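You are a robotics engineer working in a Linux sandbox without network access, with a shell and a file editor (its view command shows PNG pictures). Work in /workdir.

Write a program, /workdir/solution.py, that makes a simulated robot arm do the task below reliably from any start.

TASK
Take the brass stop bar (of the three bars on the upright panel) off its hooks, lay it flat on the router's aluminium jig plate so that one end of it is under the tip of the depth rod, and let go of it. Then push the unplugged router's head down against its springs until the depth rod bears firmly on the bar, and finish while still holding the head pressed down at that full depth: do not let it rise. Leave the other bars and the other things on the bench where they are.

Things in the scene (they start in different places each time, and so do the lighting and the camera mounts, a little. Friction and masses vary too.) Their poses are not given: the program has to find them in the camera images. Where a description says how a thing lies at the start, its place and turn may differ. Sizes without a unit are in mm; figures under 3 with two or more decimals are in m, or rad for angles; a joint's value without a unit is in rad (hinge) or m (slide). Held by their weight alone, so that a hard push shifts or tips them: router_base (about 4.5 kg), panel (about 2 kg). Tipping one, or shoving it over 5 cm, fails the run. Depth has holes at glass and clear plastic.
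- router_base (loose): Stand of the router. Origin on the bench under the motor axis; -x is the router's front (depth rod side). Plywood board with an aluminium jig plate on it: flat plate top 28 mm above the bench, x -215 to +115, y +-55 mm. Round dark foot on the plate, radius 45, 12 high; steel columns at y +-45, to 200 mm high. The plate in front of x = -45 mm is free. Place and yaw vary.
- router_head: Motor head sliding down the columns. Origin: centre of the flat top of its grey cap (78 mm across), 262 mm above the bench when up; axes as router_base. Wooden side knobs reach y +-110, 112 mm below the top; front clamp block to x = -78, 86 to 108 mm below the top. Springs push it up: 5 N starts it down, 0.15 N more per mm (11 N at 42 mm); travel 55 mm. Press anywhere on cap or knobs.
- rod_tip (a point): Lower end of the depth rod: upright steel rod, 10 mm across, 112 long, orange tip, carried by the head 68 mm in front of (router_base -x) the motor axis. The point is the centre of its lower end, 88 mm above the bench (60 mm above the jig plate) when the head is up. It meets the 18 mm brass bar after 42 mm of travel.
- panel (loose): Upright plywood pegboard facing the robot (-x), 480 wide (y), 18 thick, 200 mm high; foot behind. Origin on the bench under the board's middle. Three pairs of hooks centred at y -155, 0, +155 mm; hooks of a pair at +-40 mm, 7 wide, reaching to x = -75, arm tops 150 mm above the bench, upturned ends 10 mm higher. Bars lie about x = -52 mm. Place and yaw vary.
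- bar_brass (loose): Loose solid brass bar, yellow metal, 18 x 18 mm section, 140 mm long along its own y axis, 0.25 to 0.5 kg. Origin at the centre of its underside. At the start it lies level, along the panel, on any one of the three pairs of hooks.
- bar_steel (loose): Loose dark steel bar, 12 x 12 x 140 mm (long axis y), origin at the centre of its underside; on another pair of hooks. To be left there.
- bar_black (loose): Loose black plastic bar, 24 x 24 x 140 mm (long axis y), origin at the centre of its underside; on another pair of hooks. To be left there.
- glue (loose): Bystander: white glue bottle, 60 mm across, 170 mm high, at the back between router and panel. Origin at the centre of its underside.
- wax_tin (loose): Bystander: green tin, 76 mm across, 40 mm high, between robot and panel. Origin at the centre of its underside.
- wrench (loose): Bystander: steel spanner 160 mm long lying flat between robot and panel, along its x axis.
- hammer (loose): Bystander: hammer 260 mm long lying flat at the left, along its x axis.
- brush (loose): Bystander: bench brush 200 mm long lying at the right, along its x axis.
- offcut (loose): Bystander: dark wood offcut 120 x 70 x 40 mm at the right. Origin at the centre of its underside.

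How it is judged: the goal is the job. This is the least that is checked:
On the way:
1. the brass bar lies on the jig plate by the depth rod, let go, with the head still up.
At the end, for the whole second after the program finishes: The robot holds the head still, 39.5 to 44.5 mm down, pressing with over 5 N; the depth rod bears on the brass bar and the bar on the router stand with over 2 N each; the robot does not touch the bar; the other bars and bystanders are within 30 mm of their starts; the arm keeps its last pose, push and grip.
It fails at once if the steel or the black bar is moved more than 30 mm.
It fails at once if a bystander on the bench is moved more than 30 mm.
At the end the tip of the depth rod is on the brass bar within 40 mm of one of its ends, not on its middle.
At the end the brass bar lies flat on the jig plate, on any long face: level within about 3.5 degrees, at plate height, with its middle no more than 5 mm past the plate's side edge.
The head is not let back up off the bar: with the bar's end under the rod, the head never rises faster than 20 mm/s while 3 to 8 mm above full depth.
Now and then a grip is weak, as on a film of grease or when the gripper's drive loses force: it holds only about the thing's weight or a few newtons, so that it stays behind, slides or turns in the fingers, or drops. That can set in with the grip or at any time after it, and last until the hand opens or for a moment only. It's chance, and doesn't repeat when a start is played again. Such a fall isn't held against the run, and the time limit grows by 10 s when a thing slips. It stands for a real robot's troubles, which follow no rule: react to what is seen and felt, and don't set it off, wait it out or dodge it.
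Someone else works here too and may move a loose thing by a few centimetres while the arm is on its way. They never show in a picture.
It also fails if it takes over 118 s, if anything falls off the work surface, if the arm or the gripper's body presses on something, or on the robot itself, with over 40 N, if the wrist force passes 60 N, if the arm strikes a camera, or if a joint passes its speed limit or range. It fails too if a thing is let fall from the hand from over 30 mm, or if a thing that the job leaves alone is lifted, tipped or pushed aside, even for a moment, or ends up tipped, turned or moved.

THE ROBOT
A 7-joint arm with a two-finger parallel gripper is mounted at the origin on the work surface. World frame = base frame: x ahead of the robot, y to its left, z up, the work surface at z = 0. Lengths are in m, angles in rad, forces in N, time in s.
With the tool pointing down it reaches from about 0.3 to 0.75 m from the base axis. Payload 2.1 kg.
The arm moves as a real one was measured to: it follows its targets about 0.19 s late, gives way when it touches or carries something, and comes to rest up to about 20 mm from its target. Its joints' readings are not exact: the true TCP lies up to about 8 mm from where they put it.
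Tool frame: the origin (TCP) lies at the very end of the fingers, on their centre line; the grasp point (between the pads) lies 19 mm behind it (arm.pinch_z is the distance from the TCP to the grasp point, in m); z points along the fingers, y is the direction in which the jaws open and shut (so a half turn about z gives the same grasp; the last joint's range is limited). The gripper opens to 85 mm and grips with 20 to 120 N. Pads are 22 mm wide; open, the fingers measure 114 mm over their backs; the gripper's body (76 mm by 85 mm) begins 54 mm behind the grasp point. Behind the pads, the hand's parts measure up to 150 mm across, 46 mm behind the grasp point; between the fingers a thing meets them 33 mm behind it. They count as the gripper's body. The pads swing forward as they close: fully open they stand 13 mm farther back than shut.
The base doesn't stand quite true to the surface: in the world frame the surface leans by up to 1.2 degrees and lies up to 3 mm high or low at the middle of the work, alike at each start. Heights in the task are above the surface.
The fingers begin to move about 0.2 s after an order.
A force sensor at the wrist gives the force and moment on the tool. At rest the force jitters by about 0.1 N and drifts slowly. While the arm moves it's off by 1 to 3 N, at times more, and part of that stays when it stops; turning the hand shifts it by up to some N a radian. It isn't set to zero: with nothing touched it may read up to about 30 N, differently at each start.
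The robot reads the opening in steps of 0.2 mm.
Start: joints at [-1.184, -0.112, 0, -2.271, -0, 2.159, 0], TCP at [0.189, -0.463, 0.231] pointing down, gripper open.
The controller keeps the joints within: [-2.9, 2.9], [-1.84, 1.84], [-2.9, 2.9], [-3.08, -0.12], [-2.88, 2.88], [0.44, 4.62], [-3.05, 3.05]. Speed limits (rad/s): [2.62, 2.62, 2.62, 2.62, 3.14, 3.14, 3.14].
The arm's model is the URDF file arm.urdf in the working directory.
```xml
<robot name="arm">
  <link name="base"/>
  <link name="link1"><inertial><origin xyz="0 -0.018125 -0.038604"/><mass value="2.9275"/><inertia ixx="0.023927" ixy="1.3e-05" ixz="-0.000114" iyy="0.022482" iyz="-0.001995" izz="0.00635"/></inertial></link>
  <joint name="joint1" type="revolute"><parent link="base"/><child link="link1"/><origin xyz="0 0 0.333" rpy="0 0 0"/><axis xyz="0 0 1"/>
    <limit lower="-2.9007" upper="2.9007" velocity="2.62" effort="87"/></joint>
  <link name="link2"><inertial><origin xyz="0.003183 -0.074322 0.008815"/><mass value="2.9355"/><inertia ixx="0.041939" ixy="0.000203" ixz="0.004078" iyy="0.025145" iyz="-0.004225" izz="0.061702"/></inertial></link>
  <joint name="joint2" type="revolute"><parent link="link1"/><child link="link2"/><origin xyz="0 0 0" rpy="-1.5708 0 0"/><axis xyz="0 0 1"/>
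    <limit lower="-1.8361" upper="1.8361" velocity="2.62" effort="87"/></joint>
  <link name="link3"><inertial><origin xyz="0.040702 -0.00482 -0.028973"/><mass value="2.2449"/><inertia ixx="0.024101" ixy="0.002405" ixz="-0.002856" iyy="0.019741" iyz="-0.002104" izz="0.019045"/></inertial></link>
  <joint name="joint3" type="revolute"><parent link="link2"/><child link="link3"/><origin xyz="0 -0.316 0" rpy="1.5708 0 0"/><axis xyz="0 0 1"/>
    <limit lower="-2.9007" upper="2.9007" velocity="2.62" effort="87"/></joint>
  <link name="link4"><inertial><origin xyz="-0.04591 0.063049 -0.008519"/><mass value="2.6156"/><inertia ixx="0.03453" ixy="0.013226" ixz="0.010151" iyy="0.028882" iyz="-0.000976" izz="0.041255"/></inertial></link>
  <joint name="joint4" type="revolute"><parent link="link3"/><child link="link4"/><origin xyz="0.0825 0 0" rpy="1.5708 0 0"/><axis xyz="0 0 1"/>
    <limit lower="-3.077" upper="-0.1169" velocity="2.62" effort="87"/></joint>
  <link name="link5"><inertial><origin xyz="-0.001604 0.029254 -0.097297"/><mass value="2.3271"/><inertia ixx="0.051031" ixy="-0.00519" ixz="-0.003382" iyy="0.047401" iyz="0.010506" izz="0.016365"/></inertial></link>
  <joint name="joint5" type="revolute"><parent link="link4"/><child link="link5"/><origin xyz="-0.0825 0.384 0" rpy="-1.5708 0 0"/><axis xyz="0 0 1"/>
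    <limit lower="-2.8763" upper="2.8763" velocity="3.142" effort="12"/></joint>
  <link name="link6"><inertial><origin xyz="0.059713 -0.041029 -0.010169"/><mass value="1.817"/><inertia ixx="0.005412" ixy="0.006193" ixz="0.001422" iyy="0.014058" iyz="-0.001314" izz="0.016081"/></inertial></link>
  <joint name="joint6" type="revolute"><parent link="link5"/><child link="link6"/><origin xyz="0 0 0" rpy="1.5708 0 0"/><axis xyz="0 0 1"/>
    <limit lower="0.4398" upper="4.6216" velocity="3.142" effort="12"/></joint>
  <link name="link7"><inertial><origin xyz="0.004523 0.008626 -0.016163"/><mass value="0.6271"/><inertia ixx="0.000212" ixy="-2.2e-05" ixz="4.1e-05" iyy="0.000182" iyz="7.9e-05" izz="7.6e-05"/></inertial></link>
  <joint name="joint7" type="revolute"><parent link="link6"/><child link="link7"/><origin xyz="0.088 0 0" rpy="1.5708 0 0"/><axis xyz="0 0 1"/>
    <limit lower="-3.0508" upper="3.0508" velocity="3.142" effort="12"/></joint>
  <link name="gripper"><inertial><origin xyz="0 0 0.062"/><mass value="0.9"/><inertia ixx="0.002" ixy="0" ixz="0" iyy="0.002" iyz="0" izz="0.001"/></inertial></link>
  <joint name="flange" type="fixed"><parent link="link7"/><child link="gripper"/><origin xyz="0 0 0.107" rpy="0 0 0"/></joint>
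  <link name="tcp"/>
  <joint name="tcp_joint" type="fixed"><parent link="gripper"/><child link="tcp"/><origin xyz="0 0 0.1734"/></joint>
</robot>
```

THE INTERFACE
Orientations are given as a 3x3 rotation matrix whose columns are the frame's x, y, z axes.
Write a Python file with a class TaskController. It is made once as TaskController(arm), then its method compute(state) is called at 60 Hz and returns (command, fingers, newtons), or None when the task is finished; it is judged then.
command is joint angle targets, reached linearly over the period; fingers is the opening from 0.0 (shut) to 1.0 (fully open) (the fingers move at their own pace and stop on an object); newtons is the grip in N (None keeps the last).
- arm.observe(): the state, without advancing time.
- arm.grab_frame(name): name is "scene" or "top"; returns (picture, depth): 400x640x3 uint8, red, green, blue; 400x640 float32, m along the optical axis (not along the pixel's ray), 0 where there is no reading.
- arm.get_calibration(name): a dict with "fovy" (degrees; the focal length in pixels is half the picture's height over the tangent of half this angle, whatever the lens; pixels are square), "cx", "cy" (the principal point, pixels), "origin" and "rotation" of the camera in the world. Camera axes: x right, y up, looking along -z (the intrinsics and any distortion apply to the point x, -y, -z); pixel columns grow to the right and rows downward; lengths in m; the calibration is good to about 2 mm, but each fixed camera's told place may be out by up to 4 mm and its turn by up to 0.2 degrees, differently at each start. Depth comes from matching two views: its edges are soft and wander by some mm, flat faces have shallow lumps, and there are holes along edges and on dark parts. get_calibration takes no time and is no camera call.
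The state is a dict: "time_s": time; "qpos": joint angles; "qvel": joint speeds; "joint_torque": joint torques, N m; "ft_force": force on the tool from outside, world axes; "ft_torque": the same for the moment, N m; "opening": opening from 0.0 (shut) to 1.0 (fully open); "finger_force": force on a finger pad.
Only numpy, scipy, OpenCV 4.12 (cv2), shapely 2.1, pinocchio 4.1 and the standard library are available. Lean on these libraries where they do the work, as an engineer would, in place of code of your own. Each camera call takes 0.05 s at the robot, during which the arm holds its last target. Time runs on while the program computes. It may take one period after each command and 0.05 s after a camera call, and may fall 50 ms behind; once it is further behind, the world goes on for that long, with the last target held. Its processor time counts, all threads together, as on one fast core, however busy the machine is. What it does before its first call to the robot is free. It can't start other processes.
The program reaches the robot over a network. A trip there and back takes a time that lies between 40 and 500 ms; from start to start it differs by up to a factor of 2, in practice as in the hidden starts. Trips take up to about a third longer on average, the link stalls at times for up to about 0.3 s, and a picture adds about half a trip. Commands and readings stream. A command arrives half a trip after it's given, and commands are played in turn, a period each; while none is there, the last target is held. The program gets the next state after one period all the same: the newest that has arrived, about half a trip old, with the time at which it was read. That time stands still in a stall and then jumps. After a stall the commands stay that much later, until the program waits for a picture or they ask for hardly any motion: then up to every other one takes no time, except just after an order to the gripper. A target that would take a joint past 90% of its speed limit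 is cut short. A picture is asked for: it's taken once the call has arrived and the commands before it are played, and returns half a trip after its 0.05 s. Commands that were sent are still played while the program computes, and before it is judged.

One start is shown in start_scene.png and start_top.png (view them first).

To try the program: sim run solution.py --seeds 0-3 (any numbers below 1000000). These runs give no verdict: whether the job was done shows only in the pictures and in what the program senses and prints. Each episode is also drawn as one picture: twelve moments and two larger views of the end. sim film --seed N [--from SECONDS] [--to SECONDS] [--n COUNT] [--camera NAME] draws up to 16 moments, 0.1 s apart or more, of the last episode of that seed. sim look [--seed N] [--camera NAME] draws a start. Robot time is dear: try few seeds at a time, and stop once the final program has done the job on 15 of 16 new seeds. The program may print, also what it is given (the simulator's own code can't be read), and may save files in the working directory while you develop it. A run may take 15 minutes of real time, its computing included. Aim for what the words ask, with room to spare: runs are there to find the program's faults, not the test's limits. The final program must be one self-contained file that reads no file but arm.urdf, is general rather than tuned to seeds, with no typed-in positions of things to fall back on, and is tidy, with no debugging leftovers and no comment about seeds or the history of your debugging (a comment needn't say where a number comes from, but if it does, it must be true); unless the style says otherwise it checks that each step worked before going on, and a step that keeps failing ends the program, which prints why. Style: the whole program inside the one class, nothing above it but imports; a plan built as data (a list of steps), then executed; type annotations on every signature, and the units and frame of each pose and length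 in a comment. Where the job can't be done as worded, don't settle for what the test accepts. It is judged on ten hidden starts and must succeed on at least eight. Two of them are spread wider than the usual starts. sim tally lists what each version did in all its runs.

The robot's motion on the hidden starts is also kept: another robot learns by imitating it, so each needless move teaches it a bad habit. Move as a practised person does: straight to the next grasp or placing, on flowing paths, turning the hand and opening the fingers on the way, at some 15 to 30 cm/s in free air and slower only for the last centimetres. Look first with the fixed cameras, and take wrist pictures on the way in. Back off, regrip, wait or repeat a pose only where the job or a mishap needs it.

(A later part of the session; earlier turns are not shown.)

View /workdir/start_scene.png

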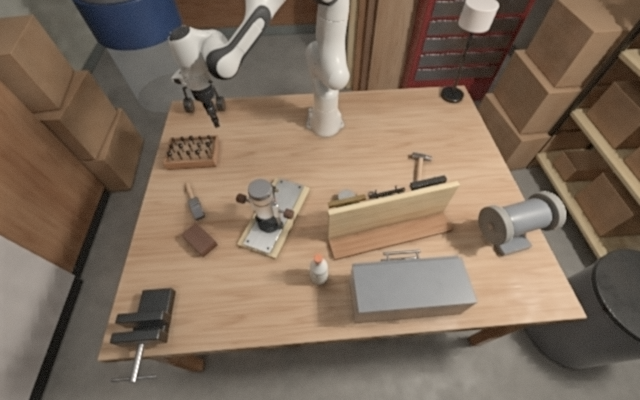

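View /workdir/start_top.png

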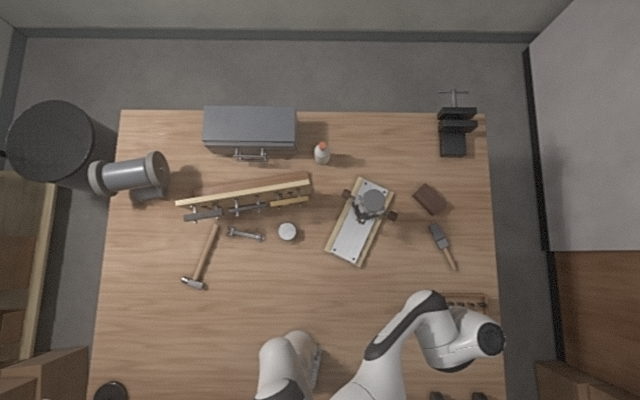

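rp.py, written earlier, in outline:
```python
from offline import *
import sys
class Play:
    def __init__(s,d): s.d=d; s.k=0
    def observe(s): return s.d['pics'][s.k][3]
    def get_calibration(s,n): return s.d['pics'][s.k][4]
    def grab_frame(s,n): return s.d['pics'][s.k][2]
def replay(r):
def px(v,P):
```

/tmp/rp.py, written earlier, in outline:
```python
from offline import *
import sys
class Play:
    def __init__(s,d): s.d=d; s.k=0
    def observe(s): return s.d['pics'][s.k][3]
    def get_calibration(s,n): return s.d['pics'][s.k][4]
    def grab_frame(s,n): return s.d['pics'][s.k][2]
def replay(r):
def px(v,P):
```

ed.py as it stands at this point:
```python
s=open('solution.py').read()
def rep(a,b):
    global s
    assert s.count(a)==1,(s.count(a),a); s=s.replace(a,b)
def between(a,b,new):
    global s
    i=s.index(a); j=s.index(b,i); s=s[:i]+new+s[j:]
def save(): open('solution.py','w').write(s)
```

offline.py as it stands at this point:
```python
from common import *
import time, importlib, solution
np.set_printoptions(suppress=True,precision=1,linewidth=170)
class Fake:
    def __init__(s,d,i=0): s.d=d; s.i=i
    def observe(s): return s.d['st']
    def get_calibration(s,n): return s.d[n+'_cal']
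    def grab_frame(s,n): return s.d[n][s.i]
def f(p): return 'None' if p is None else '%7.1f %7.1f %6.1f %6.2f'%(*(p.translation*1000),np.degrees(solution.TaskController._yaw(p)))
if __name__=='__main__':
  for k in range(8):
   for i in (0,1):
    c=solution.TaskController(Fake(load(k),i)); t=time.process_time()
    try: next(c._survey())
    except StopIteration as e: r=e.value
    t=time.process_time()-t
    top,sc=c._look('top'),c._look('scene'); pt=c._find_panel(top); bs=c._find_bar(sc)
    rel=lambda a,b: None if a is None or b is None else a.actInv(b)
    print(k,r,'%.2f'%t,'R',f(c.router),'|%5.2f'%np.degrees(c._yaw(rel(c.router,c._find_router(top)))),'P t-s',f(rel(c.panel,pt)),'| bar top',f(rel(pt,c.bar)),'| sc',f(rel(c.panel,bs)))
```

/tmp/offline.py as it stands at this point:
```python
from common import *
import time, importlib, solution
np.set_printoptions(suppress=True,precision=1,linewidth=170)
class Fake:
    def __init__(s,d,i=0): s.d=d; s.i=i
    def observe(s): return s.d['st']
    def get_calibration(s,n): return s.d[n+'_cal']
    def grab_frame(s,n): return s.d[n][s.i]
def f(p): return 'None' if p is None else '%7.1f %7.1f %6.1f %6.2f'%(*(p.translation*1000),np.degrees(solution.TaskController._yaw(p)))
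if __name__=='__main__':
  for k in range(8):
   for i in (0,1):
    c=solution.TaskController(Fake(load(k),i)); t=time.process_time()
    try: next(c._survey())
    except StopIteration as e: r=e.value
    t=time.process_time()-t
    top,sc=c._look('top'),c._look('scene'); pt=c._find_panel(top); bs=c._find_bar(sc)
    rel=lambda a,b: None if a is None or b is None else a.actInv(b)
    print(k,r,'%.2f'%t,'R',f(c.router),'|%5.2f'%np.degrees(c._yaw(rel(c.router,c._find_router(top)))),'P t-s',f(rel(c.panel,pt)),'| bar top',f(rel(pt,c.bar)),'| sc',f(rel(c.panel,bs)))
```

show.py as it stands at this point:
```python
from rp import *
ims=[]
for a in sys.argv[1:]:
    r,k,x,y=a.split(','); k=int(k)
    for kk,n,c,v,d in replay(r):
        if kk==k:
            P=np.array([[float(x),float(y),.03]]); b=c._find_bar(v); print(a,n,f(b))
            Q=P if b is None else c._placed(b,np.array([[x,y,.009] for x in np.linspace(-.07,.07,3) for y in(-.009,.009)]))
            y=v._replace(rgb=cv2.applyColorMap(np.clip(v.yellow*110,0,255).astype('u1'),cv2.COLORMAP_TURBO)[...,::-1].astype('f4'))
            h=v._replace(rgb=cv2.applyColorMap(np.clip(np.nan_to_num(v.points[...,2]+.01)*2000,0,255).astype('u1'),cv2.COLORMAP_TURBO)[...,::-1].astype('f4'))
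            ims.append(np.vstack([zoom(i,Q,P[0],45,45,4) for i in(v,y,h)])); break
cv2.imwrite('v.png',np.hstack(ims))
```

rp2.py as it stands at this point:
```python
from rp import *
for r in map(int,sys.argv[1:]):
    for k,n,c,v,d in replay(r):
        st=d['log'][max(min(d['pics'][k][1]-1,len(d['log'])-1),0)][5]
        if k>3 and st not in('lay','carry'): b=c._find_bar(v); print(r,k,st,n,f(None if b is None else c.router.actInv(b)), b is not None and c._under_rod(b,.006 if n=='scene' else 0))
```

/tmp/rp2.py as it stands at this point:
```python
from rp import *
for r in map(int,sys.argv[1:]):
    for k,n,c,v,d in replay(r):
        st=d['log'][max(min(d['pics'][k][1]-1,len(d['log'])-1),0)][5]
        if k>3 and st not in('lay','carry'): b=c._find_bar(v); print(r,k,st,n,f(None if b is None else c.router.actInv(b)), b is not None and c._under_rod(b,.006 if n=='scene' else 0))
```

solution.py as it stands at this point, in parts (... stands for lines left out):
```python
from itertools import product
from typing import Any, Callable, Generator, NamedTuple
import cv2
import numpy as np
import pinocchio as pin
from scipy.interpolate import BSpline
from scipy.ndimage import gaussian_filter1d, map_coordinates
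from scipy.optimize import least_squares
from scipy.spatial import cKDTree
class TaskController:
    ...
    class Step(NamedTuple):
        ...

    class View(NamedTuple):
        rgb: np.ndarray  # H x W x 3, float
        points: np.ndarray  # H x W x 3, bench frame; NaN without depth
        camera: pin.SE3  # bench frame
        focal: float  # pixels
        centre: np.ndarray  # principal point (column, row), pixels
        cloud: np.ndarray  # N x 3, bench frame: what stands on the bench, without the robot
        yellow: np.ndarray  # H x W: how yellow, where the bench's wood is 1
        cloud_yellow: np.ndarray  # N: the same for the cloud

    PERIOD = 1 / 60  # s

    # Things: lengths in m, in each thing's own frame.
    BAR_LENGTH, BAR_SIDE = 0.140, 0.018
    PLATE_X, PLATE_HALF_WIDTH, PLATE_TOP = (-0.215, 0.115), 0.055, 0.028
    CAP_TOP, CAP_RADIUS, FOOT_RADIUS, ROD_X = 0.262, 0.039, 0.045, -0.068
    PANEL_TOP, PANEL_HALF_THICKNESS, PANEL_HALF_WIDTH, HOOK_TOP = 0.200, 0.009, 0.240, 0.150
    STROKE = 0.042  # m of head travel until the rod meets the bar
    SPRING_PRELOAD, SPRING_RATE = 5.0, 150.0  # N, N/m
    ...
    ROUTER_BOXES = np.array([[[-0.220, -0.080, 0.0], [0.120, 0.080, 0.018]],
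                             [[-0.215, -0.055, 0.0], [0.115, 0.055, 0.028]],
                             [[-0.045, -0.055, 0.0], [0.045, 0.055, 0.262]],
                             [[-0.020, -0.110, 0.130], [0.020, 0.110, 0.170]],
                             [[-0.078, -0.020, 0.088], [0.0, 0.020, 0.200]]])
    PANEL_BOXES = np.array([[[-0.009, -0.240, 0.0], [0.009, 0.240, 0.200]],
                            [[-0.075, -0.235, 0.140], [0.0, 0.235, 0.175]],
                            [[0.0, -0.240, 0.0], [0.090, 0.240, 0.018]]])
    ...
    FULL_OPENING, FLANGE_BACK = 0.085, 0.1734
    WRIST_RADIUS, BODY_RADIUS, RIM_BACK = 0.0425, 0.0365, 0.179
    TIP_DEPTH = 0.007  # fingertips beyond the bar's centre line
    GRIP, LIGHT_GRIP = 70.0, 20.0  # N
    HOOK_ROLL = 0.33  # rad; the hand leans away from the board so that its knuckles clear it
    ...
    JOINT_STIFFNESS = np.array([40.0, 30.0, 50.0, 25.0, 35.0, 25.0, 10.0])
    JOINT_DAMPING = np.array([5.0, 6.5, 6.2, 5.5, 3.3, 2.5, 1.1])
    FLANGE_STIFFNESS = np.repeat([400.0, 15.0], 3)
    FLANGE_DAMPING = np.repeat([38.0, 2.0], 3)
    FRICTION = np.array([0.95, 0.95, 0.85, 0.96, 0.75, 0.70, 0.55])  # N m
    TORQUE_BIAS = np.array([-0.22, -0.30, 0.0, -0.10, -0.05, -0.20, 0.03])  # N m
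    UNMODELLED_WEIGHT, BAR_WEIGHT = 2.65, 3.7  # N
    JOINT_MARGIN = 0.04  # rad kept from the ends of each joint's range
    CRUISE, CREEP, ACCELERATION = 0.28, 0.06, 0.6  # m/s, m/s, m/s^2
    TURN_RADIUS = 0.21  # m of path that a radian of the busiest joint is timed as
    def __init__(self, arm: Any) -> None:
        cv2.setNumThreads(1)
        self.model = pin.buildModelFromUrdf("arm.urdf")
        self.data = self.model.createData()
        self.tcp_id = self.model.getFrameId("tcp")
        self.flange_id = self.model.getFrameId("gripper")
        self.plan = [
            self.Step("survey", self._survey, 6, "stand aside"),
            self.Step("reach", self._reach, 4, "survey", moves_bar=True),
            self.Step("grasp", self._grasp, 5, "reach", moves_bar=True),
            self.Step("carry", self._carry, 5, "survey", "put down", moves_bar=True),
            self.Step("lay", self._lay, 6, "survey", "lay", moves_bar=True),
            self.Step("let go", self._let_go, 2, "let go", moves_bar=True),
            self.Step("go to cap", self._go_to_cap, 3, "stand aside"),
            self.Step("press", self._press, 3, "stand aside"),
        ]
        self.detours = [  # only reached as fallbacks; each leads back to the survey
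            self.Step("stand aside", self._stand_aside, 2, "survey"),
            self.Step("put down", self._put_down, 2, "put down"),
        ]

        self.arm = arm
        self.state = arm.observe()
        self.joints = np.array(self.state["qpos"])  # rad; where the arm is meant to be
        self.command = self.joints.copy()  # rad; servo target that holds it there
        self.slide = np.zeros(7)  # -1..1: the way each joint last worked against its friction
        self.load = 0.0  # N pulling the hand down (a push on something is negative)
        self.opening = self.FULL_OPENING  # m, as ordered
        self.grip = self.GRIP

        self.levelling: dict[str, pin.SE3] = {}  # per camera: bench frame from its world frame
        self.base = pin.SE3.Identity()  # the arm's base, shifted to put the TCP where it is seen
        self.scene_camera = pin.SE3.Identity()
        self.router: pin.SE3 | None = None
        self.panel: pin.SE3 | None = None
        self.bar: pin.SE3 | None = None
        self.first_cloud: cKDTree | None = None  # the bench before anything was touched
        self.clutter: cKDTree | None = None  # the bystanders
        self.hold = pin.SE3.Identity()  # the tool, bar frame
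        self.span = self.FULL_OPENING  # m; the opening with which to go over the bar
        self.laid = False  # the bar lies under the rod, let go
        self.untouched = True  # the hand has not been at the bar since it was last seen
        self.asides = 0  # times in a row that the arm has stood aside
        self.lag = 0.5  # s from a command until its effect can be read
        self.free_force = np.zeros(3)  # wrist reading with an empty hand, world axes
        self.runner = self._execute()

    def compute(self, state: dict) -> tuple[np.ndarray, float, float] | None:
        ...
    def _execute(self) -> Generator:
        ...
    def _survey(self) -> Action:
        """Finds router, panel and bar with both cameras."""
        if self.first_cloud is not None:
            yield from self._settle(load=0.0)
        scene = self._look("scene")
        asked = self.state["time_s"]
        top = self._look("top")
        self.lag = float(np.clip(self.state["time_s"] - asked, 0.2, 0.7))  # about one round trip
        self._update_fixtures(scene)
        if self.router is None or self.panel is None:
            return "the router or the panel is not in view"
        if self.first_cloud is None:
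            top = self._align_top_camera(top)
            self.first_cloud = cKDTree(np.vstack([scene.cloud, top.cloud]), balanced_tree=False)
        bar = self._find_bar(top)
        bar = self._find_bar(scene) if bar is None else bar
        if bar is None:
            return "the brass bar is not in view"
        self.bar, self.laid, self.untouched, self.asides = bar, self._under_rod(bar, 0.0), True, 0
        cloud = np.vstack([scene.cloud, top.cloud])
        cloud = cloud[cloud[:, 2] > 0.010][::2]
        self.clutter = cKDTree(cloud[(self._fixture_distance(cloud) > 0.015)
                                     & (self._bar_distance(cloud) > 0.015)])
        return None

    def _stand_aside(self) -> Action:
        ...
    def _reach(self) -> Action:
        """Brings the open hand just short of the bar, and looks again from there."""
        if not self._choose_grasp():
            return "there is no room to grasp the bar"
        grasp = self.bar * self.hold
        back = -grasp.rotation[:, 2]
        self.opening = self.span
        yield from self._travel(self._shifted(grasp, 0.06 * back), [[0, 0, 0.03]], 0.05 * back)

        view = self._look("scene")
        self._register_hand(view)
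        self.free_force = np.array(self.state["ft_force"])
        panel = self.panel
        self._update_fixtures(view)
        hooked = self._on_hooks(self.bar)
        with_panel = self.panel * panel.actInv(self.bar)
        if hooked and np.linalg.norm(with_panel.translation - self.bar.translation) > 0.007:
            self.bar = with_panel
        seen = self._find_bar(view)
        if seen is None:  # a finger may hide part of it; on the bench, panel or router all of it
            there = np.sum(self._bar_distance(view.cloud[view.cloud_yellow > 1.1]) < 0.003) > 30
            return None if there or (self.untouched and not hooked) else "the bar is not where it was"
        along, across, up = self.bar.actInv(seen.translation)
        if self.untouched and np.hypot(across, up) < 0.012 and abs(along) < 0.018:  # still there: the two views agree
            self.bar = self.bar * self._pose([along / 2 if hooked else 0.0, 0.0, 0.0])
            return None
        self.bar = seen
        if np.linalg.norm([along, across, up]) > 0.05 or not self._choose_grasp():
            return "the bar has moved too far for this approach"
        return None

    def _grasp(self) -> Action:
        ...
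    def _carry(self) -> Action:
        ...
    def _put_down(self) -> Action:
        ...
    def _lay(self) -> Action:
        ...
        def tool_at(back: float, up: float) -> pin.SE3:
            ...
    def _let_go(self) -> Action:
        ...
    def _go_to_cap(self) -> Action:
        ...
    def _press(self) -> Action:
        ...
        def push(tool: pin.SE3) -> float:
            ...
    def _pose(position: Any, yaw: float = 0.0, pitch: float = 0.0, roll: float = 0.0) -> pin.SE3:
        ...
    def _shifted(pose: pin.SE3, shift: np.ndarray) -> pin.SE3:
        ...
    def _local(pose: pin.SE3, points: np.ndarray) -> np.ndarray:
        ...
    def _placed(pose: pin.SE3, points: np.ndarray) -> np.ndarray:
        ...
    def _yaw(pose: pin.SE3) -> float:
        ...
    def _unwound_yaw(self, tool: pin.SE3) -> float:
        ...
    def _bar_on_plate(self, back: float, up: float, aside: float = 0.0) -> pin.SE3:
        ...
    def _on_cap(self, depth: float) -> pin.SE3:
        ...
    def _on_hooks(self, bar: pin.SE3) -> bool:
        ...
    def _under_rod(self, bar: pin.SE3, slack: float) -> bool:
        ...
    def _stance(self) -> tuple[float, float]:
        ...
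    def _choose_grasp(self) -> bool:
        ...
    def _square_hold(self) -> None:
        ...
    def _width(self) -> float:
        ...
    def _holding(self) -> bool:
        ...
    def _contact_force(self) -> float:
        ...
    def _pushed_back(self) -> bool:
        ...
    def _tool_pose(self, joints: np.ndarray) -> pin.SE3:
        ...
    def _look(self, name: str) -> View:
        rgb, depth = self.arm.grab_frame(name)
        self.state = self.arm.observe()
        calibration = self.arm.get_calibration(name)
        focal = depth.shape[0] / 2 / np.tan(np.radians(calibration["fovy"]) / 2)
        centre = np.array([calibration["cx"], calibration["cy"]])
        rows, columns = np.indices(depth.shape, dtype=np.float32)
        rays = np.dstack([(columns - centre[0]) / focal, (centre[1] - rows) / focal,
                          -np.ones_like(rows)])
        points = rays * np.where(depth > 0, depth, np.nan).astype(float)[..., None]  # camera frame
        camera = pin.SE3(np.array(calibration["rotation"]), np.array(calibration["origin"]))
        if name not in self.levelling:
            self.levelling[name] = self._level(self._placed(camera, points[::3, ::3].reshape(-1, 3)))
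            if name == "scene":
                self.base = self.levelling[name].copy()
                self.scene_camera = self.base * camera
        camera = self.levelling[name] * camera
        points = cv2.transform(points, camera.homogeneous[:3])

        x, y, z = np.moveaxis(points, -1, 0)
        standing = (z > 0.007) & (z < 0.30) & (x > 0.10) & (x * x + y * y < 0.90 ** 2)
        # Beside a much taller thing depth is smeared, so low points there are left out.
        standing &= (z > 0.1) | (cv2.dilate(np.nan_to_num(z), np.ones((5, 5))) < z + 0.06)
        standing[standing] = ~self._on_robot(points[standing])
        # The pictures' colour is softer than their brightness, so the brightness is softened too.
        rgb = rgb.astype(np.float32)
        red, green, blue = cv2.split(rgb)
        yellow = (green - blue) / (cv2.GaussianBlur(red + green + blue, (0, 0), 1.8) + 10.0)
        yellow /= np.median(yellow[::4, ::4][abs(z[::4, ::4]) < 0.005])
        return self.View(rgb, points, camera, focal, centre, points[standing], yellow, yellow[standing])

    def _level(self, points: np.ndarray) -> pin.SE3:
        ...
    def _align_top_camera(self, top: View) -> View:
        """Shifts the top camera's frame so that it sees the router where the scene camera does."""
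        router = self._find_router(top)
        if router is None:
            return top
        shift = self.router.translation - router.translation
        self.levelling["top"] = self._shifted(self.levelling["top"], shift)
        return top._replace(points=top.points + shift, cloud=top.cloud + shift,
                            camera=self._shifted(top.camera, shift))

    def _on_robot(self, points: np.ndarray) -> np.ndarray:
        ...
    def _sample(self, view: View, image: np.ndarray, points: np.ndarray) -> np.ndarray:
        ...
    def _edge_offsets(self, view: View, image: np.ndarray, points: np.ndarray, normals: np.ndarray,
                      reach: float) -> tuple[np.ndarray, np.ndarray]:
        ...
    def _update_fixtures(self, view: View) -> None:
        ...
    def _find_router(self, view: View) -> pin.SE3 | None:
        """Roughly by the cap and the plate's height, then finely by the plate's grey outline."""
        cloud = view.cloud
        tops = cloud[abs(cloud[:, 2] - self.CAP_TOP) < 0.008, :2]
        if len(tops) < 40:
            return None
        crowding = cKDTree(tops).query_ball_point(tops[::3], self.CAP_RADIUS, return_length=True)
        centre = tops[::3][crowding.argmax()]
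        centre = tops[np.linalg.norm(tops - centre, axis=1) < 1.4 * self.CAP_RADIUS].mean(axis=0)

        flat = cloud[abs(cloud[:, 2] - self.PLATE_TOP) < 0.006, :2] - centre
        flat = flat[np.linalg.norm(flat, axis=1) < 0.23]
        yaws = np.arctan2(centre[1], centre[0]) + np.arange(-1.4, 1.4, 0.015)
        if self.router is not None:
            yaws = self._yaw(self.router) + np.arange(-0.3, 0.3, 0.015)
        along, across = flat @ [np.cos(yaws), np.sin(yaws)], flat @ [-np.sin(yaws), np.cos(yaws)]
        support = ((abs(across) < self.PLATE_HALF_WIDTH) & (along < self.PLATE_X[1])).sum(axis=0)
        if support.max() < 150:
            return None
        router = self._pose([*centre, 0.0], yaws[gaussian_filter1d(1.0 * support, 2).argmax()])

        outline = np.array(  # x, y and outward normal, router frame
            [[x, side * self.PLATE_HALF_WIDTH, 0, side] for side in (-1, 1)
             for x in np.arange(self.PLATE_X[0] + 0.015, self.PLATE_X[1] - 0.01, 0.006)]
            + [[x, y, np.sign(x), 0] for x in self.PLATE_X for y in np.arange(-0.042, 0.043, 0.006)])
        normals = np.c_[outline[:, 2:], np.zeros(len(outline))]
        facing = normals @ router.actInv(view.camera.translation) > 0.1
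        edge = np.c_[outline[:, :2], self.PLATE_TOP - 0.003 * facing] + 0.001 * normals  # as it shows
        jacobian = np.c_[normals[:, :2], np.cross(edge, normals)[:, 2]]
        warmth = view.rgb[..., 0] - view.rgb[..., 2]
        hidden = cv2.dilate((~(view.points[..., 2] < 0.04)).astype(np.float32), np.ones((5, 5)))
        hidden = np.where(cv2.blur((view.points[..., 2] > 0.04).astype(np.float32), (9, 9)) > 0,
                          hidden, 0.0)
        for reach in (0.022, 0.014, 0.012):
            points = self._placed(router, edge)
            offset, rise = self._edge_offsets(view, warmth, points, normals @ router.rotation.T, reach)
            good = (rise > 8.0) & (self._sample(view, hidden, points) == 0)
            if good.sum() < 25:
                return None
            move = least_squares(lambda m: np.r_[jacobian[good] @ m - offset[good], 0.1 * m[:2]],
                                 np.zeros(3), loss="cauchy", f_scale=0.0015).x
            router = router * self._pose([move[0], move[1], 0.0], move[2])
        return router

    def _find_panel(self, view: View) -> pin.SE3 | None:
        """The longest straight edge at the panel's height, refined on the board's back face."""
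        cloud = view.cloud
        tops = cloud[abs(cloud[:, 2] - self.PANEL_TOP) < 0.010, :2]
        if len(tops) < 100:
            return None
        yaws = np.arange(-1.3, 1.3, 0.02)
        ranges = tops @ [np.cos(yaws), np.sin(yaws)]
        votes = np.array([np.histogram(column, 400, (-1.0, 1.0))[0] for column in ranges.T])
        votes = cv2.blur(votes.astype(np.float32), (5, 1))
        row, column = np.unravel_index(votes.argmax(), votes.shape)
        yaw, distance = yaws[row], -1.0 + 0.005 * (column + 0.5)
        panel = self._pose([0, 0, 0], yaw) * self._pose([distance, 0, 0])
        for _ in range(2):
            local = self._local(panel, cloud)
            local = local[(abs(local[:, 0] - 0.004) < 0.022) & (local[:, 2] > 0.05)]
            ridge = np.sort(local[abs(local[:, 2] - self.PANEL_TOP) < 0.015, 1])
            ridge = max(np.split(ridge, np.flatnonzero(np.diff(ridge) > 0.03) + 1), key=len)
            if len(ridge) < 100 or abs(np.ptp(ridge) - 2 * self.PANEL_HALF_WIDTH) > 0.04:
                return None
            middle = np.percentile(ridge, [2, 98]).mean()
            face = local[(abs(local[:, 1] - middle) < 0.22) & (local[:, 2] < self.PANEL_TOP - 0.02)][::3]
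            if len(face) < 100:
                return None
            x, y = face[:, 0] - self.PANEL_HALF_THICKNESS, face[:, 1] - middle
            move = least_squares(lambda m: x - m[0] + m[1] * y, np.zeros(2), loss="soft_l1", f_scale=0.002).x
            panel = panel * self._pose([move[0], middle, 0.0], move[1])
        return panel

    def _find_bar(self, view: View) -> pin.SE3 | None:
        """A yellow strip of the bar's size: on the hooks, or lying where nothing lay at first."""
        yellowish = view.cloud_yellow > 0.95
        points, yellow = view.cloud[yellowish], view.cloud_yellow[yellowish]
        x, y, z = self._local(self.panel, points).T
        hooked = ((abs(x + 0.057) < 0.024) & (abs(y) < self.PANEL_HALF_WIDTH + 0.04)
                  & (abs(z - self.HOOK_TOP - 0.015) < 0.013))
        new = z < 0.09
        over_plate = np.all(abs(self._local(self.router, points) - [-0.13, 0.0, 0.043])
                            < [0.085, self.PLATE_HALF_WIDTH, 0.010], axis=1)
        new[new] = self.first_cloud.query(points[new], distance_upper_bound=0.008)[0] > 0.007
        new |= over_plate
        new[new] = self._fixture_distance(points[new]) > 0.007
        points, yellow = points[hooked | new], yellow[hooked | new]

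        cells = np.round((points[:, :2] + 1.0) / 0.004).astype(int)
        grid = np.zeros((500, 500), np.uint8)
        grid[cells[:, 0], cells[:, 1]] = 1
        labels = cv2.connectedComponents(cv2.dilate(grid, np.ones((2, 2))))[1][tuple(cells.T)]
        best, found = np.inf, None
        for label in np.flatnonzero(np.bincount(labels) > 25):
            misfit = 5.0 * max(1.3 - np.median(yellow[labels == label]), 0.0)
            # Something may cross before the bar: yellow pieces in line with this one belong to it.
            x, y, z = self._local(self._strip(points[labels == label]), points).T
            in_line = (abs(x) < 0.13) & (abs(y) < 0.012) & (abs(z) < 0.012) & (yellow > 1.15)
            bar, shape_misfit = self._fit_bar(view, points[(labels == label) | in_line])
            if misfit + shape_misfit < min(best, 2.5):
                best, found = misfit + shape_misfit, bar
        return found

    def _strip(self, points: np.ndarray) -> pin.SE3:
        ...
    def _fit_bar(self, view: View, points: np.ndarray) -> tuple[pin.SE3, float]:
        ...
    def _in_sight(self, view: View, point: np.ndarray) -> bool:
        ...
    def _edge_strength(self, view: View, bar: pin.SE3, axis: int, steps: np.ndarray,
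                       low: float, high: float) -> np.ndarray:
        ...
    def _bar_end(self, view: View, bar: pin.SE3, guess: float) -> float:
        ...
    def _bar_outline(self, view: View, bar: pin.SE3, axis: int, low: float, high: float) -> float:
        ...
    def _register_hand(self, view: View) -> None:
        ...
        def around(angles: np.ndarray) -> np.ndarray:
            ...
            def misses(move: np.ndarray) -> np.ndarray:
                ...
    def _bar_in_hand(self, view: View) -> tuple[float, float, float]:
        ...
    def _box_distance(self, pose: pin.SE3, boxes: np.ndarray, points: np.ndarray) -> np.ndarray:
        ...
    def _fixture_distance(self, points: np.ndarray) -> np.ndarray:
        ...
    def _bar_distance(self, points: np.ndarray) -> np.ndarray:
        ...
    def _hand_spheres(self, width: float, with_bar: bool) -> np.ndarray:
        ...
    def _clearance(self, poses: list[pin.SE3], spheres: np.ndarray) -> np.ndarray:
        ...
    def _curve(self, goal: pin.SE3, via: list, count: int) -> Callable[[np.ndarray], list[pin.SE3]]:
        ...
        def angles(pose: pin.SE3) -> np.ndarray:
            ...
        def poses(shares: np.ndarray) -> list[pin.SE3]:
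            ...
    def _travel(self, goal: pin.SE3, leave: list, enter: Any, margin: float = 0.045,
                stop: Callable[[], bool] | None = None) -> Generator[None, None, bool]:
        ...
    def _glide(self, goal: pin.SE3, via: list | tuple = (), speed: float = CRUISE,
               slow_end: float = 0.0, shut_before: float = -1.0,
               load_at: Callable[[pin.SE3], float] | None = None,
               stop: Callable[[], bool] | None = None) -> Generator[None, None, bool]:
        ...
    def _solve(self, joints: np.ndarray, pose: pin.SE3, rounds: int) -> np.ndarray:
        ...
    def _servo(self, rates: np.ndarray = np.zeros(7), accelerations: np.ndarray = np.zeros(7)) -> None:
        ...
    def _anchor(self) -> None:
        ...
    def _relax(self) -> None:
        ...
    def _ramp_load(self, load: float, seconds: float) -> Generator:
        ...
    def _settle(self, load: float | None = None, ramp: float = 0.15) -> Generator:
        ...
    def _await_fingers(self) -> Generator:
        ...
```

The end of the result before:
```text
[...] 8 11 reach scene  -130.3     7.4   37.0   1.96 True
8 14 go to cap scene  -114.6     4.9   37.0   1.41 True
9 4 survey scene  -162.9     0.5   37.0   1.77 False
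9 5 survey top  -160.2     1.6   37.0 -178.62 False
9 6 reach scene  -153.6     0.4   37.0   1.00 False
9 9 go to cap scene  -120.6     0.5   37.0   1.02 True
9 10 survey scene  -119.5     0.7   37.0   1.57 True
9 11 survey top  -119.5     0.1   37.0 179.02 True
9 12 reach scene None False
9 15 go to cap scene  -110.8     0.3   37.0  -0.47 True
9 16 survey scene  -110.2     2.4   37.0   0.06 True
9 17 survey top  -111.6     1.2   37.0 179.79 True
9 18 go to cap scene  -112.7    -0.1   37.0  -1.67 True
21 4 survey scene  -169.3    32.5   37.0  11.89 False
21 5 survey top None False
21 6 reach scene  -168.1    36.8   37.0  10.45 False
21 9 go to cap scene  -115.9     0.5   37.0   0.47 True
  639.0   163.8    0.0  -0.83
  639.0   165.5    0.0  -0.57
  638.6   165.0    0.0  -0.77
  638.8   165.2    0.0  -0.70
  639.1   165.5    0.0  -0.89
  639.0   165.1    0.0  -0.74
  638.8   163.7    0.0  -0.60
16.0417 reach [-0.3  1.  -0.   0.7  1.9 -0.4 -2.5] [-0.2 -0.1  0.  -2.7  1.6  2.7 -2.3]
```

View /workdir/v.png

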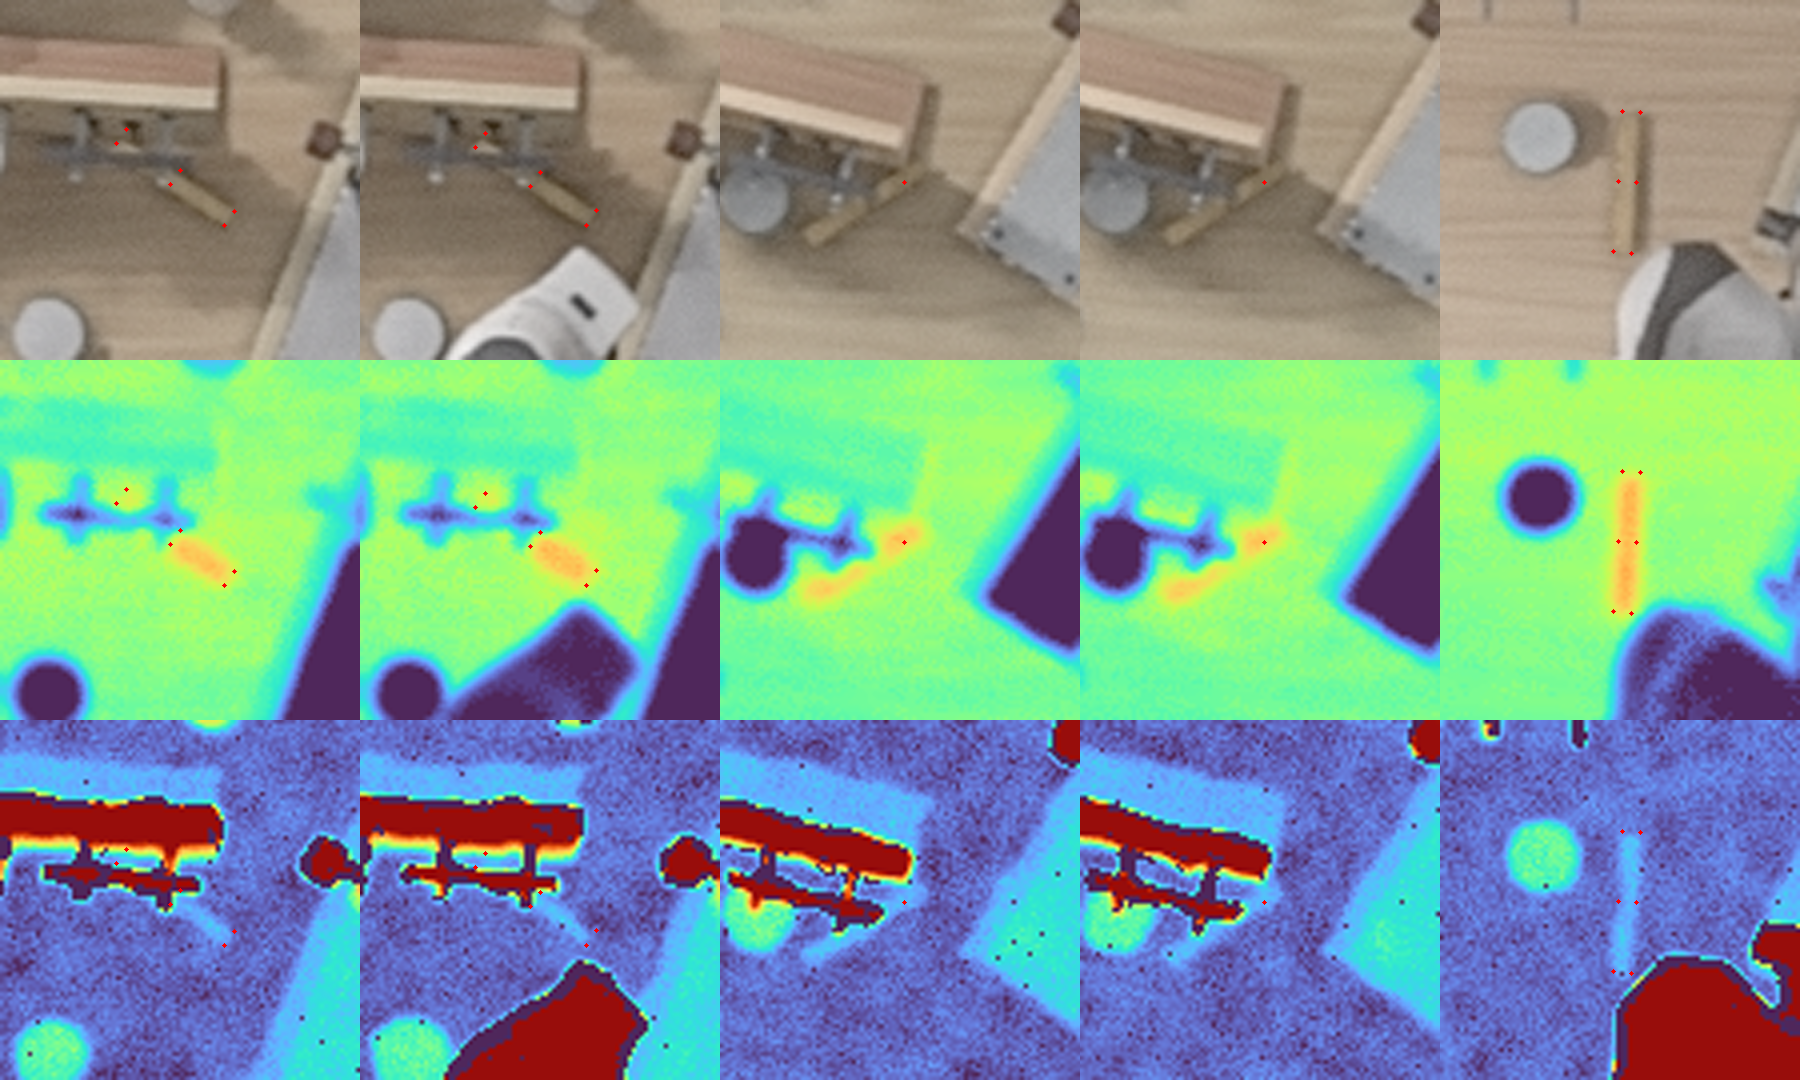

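```bash
cd /workdir; python3 - <<'E'
from rp import *
for k,n,c,v,d in replay(16):
    if k in(6,8):
        m=(v.yellow>1.18)&(np.linalg.norm(v.points[...,:2]-[.49,0],axis=2)<.13); P=v.points[m]
        print(m.sum(),np.percentile(P[:,2],[10,30,50,70,90])*1000, np.percentile(v.yellow[m],[50,90])*100)
        m=(v.cloud_yellow>.95)&(np.linalg.norm(v.cloud[:,:2]-[.49,0],axis=1)<.13)&(v.cloud[:,2]<.09); P=v.cloud[m]
        a=c.first_cloud.query(P)[0]>.007; b=c._fixture_distance(P)>.007; print(m.sum(),a.sum(),(a&b).sum(),np.percentile(v.cloud_yellow[m][a&b],[10,50,90])*100)
        o=c._fit_bar; c._fit_bar=lambda v,p:(print(len(p),f(o(v,p)[0]),o(v,p)[1],np.ptp(c._local(c._strip(p),p),axis=0)*1000),o(v,p))[1]; c._find_bar(v); c._fit_bar=o
E
```

```text
248 [-0.2  4.6 10.  14.6 20.6] [134.  151.7]
226 96 87 [110.5 141.8 154.6]
56   110.6  -697.3   23.5 -91.65 5.329688480021582 [60.5 20.6 21.5]
91   136.3  -612.7   19.5 131.18 4.454328354553158 [97.6 59.9 20.2]
46   161.3  -562.4   20.2 -96.44 4.931596318371941 [71.7 21.  16.7]
30   481.6    80.0  -12.3 -134.34 3.1200147273212906 [32.4 26.1 15.5]
30   500.2   -34.9   17.9  46.34 inf [48.8 28.9 30.2]
249 [ 0.7  6.2 11.2 15.7 23.9] [133.2 151. ]
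251 110 97 [116.4 136.6 152.3]
66   110.1  -698.6   26.9 -95.71 4.70108079578967 [79.  24.4 21.6]
45   113.4  -557.7   21.3  92.54 5.116289223968022 [63.8 25.1 15. ]
30   161.2  -625.1   19.4 -122.21 6.8465129202778545 [38.1 22.6 27.7]
26   439.3    44.3    9.0 170.68 7.721886661582056 [25.6 21.5 13.7]
28   468.7    -5.4   24.2  96.38 inf [63.7 19.2 30. ]
32   489.9    -6.3    9.0 104.67 2.52291867619244 [53.9 24.2 13.8]
```

```bash
cd /workdir; python3 - <<'E'
from ed import *
between('        cloud: np.ndarray  # N x 3','\n    PERIOD','''        standing: np.ndarray  # H x W: shows a thing on the bench, other than the robot
        yellow: np.ndarray  # H x W: how yellow, where the bench's wood is 1
        yellower: np.ndarray  # H x W: by how much more than in this camera's first picture
''')
rep('''        self.first_cloud: cKDTree | None = None  # the bench before anything was touched
''','')
rep('''        self.base = pin.SE3.Identity()  #''','''        self.first_yellow: dict[str, np.ndarray] = {}  # per camera
        self.base = pin.SE3.Identity()  #''')
rep('''        if self.first_cloud is not None:
            yield from self._settle(load=0.0)
''','''        first = self.bar is None
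        if not first:
            yield from self._settle(load=0.0)
''')
rep('''        if self.first_cloud is None:
            top = self._align_top_camera(top)
            self.first_cloud = cKDTree(np.vstack([scene.cloud, top.cloud]), balanced_tree=False)
''','''        if first:
            top = self._align_top_camera(top)
''')
rep('cloud = np.vstack([scene.cloud, top.cloud])','cloud = np.vstack([view.points[view.standing] for view in (scene, top)])')
rep('view.cloud[view.cloud_yellow > 1.1]','view.points[view.standing & (view.yellow > 1.1)]')
rep('''        return self.View(rgb, points, camera, focal, centre, points[standing], yellow, yellow[standing])''','''        yellower = yellow - self.first_yellow.setdefault(name, yellow)
        return self.View(rgb, points, camera, focal, centre, standing, yellow, yellower)''')
rep('''top._replace(points=top.points + shift, cloud=top.cloud + shift,
                            camera=''','''top._replace(points=top.points + shift, camera=''')
s=s.replace('cloud = view.cloud','cloud = view.points[view.standing]')
import ed; ed.s=ed.s.replace('cloud = view.cloud','cloud = view.points[view.standing]')
between('        """A yellow strip of the bar','        cells = np.round','''        """A yellow strip of the bar's size: on the hooks or the plate, or where none lay at first."""
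        x, y, z = np.moveaxis(view.points, -1, 0)
        low = (z > -0.005) & (z < 0.028) & (x > 0.1) & (x * x + y * y < 0.90 ** 2)
        new = (view.standing | low) & (z < 0.09) & (view.yellow > 1.18) & (view.yellower > 0.12)
        shown = new | (view.standing & (view.yellow > 0.95))
        points, yellow = view.points[shown], view.yellow[shown]
        hooked = abs(self._local(self.panel, points) - [-0.057, 0.0, self.HOOK_TOP + 0.015])
        plated = abs(self._local(self.router, points) - [-0.135, 0.0, self.PLATE_TOP + 0.016])
        keep = (new[shown] | np.all(hooked < [0.024, self.PANEL_HALF_WIDTH + 0.04, 0.013], axis=1)
                | np.all(plated < [0.083, self.PLATE_HALF_WIDTH, 0.009], axis=1))
        points, yellow = points[keep], yellow[keep]
        heights = points[:, 2].copy()
        # Depth rounds a thin bar off toward the bench: such points go back up their sight lines.
        sight = view.camera.translation - points
        points = points + sight * (np.maximum(0.016 - heights, 0.0) / sight[:, 2])[:, None]

''')
rep('''            misfit = 5.0 * max(1.3 - np.median(yellow[labels == label]), 0.0)
''','''            misfit = 5.0 * max(1.3 - np.median(yellow[labels == label]), 0.0)
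            if np.percentile(heights[labels == label], 80) < 0.008:
                continue
''')
save()
E
grep -n "\.cloud\|first_cloud" solution.py; sed -i 's/; c.first_cloud=.*//' rp.py
python3 offline.py | cut -c 1-10,88-; python3 show.py 19,6,.55,-.06 19,4,.55,-.06 16,8,.5,-.05 16,6,.5,-.05 17,4,.42,-.08; python3 rp2.py 2 3 5 6 8 9 21 17 16
```

View /workdir/v.png

```text
0 None 0.1| bar top   -31.6    -2.0  159.0  89.92 | sc   -48.4    -1.1  159.0 -89.01
0 None 0.1| bar top   -31.0    -1.5  159.0  90.32 | sc   -47.5    -5.2  159.0 -88.85
1 None 0.1.7   151.1  159.0  90.07
1 None 0.1.2   152.5  159.0  89.95
2 None 0.1.7   156.0  159.0  89.47
2 None 0.1.0   157.2  159.0  89.39
3 None 0.1.6   150.5  159.0  90.89
3 None 0.1.5   154.4  159.0  90.96
4 None 0.1.4  -158.1  159.0  89.40
4 None 0.1.8  -157.5  159.0  89.59
5 None 0.1| bar top   -33.1     7.8  159.0  90.19 | sc   -49.3    10.6  159.0 -91.36
5 None 0.1| bar top   -32.6     8.5  159.0  89.96 | sc   -49.3    10.5  159.0 -90.90
6 None 0.0| bar top   -33.4   155.7  159.0  91.16 | sc   -50.5   157.5  159.0 -89.24
6 None 0.1| bar top   -32.5   149.8  159.0  89.29 | sc   -50.7   155.2  159.0 -89.04
7 None 0.1| bar top   -31.1   160.9  159.0 -90.46 | sc   -50.0   152.0  159.0  89.36
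7 None 0.1| bar top   -31.7   160.6  159.0 -91.03 | sc   -49.9   156.2  159.0  89.59
19,6,.55,-.06 top   550.1   -47.3    9.0 -116.53
19,4,.55,-.06 top None
16,8,.5,-.05 top   479.2   -10.3    9.0 123.37
16,6,.5,-.05 top   478.2    -8.6    9.0 123.98
17,4,.42,-.08 top   423.7   -82.5    9.0 177.47
2 4 go to cap scene  -138.9     1.7   37.0   0.74 False
3 4 go to cap scene  -118.4     2.5   37.0   0.16 True
5 5 go to cap scene  -116.4     1.8   37.0  -1.14 True
6 5 go to cap scene  -116.4     0.8   37.0   1.55 True
6 6 survey scene  -117.7     0.4   37.0   0.77 True
6 7 survey top  -116.9    -1.1   37.0 -178.90 True
6 8 go to cap scene  -116.5     1.0   37.0   1.27 True
8 5 go to cap scene  -117.2     8.1   37.0   1.94 True
8 6 survey scene  -117.9     7.6   37.0   1.57 True
8 7 survey top  -116.4     5.6   37.0 -177.95 False
8 8 go to cap scene  -117.2     8.4   37.0   2.44 True
8 9 survey scene  -117.0     7.9   37.0   2.26 True
8 10 survey top  -119.0     5.3   37.0 -178.66 False
8 11 reach scene None False
8 14 go to cap scene  -114.6     4.9   37.0   1.41 True
9 4 survey scene  -162.9     0.5   37.0   1.95 False
9 5 survey top  -160.3     1.7   37.0 -179.06 False
9 6 reach scene  -341.3  -454.7   19.3  18.89 False
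9 9 go to cap scene  -120.6     0.5   37.0   1.02 True
9 10 survey scene  -119.5     0.7   37.0   1.57 True
9 11 survey top  -119.4     0.1   37.0 179.03 True
9 12 reach scene None False
9 15 go to cap scene  -110.8     0.6   37.0  -0.02 True
9 16 survey scene  -110.2     2.6   37.0   0.45 True
9 17 survey top  -111.6     1.2   37.0 179.79 True
9 18 go to cap scene  -112.7    -0.1   37.0  -1.67 True
21 4 survey scene  -168.8    32.7   37.0  11.91 False
21 5 survey top None False
21 6 reach scene  -168.1    36.6   37.0  10.00 False
21 9 go to cap scene  -115.9     0.5   37.0   0.47 True
17 4 survey top  -211.5   216.0    9.0 -159.50 False
17 5 reach scene  -215.4   214.5    9.0  20.26 False
17 8 go to cap scene  -114.4     4.0   37.0   2.21 True
16 4 survey top  -246.4   173.3    9.0 156.67 False
16 5 survey scene None False
16 6 survey top  -245.9   174.1    9.0 155.32 False
16 7 survey scene None False
16 8 survey top  -244.2   173.2    9.0 154.68 False
16 9 survey scene None False
16 10 survey top  -246.6   173.9    9.0 155.06 False
16 11 survey scene None False
16 12 survey top  -245.9   173.7    9.0 155.76 False
16 13 survey scene None False
16 14 survey top  -246.4   173.7    9.0 155.77 False
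```

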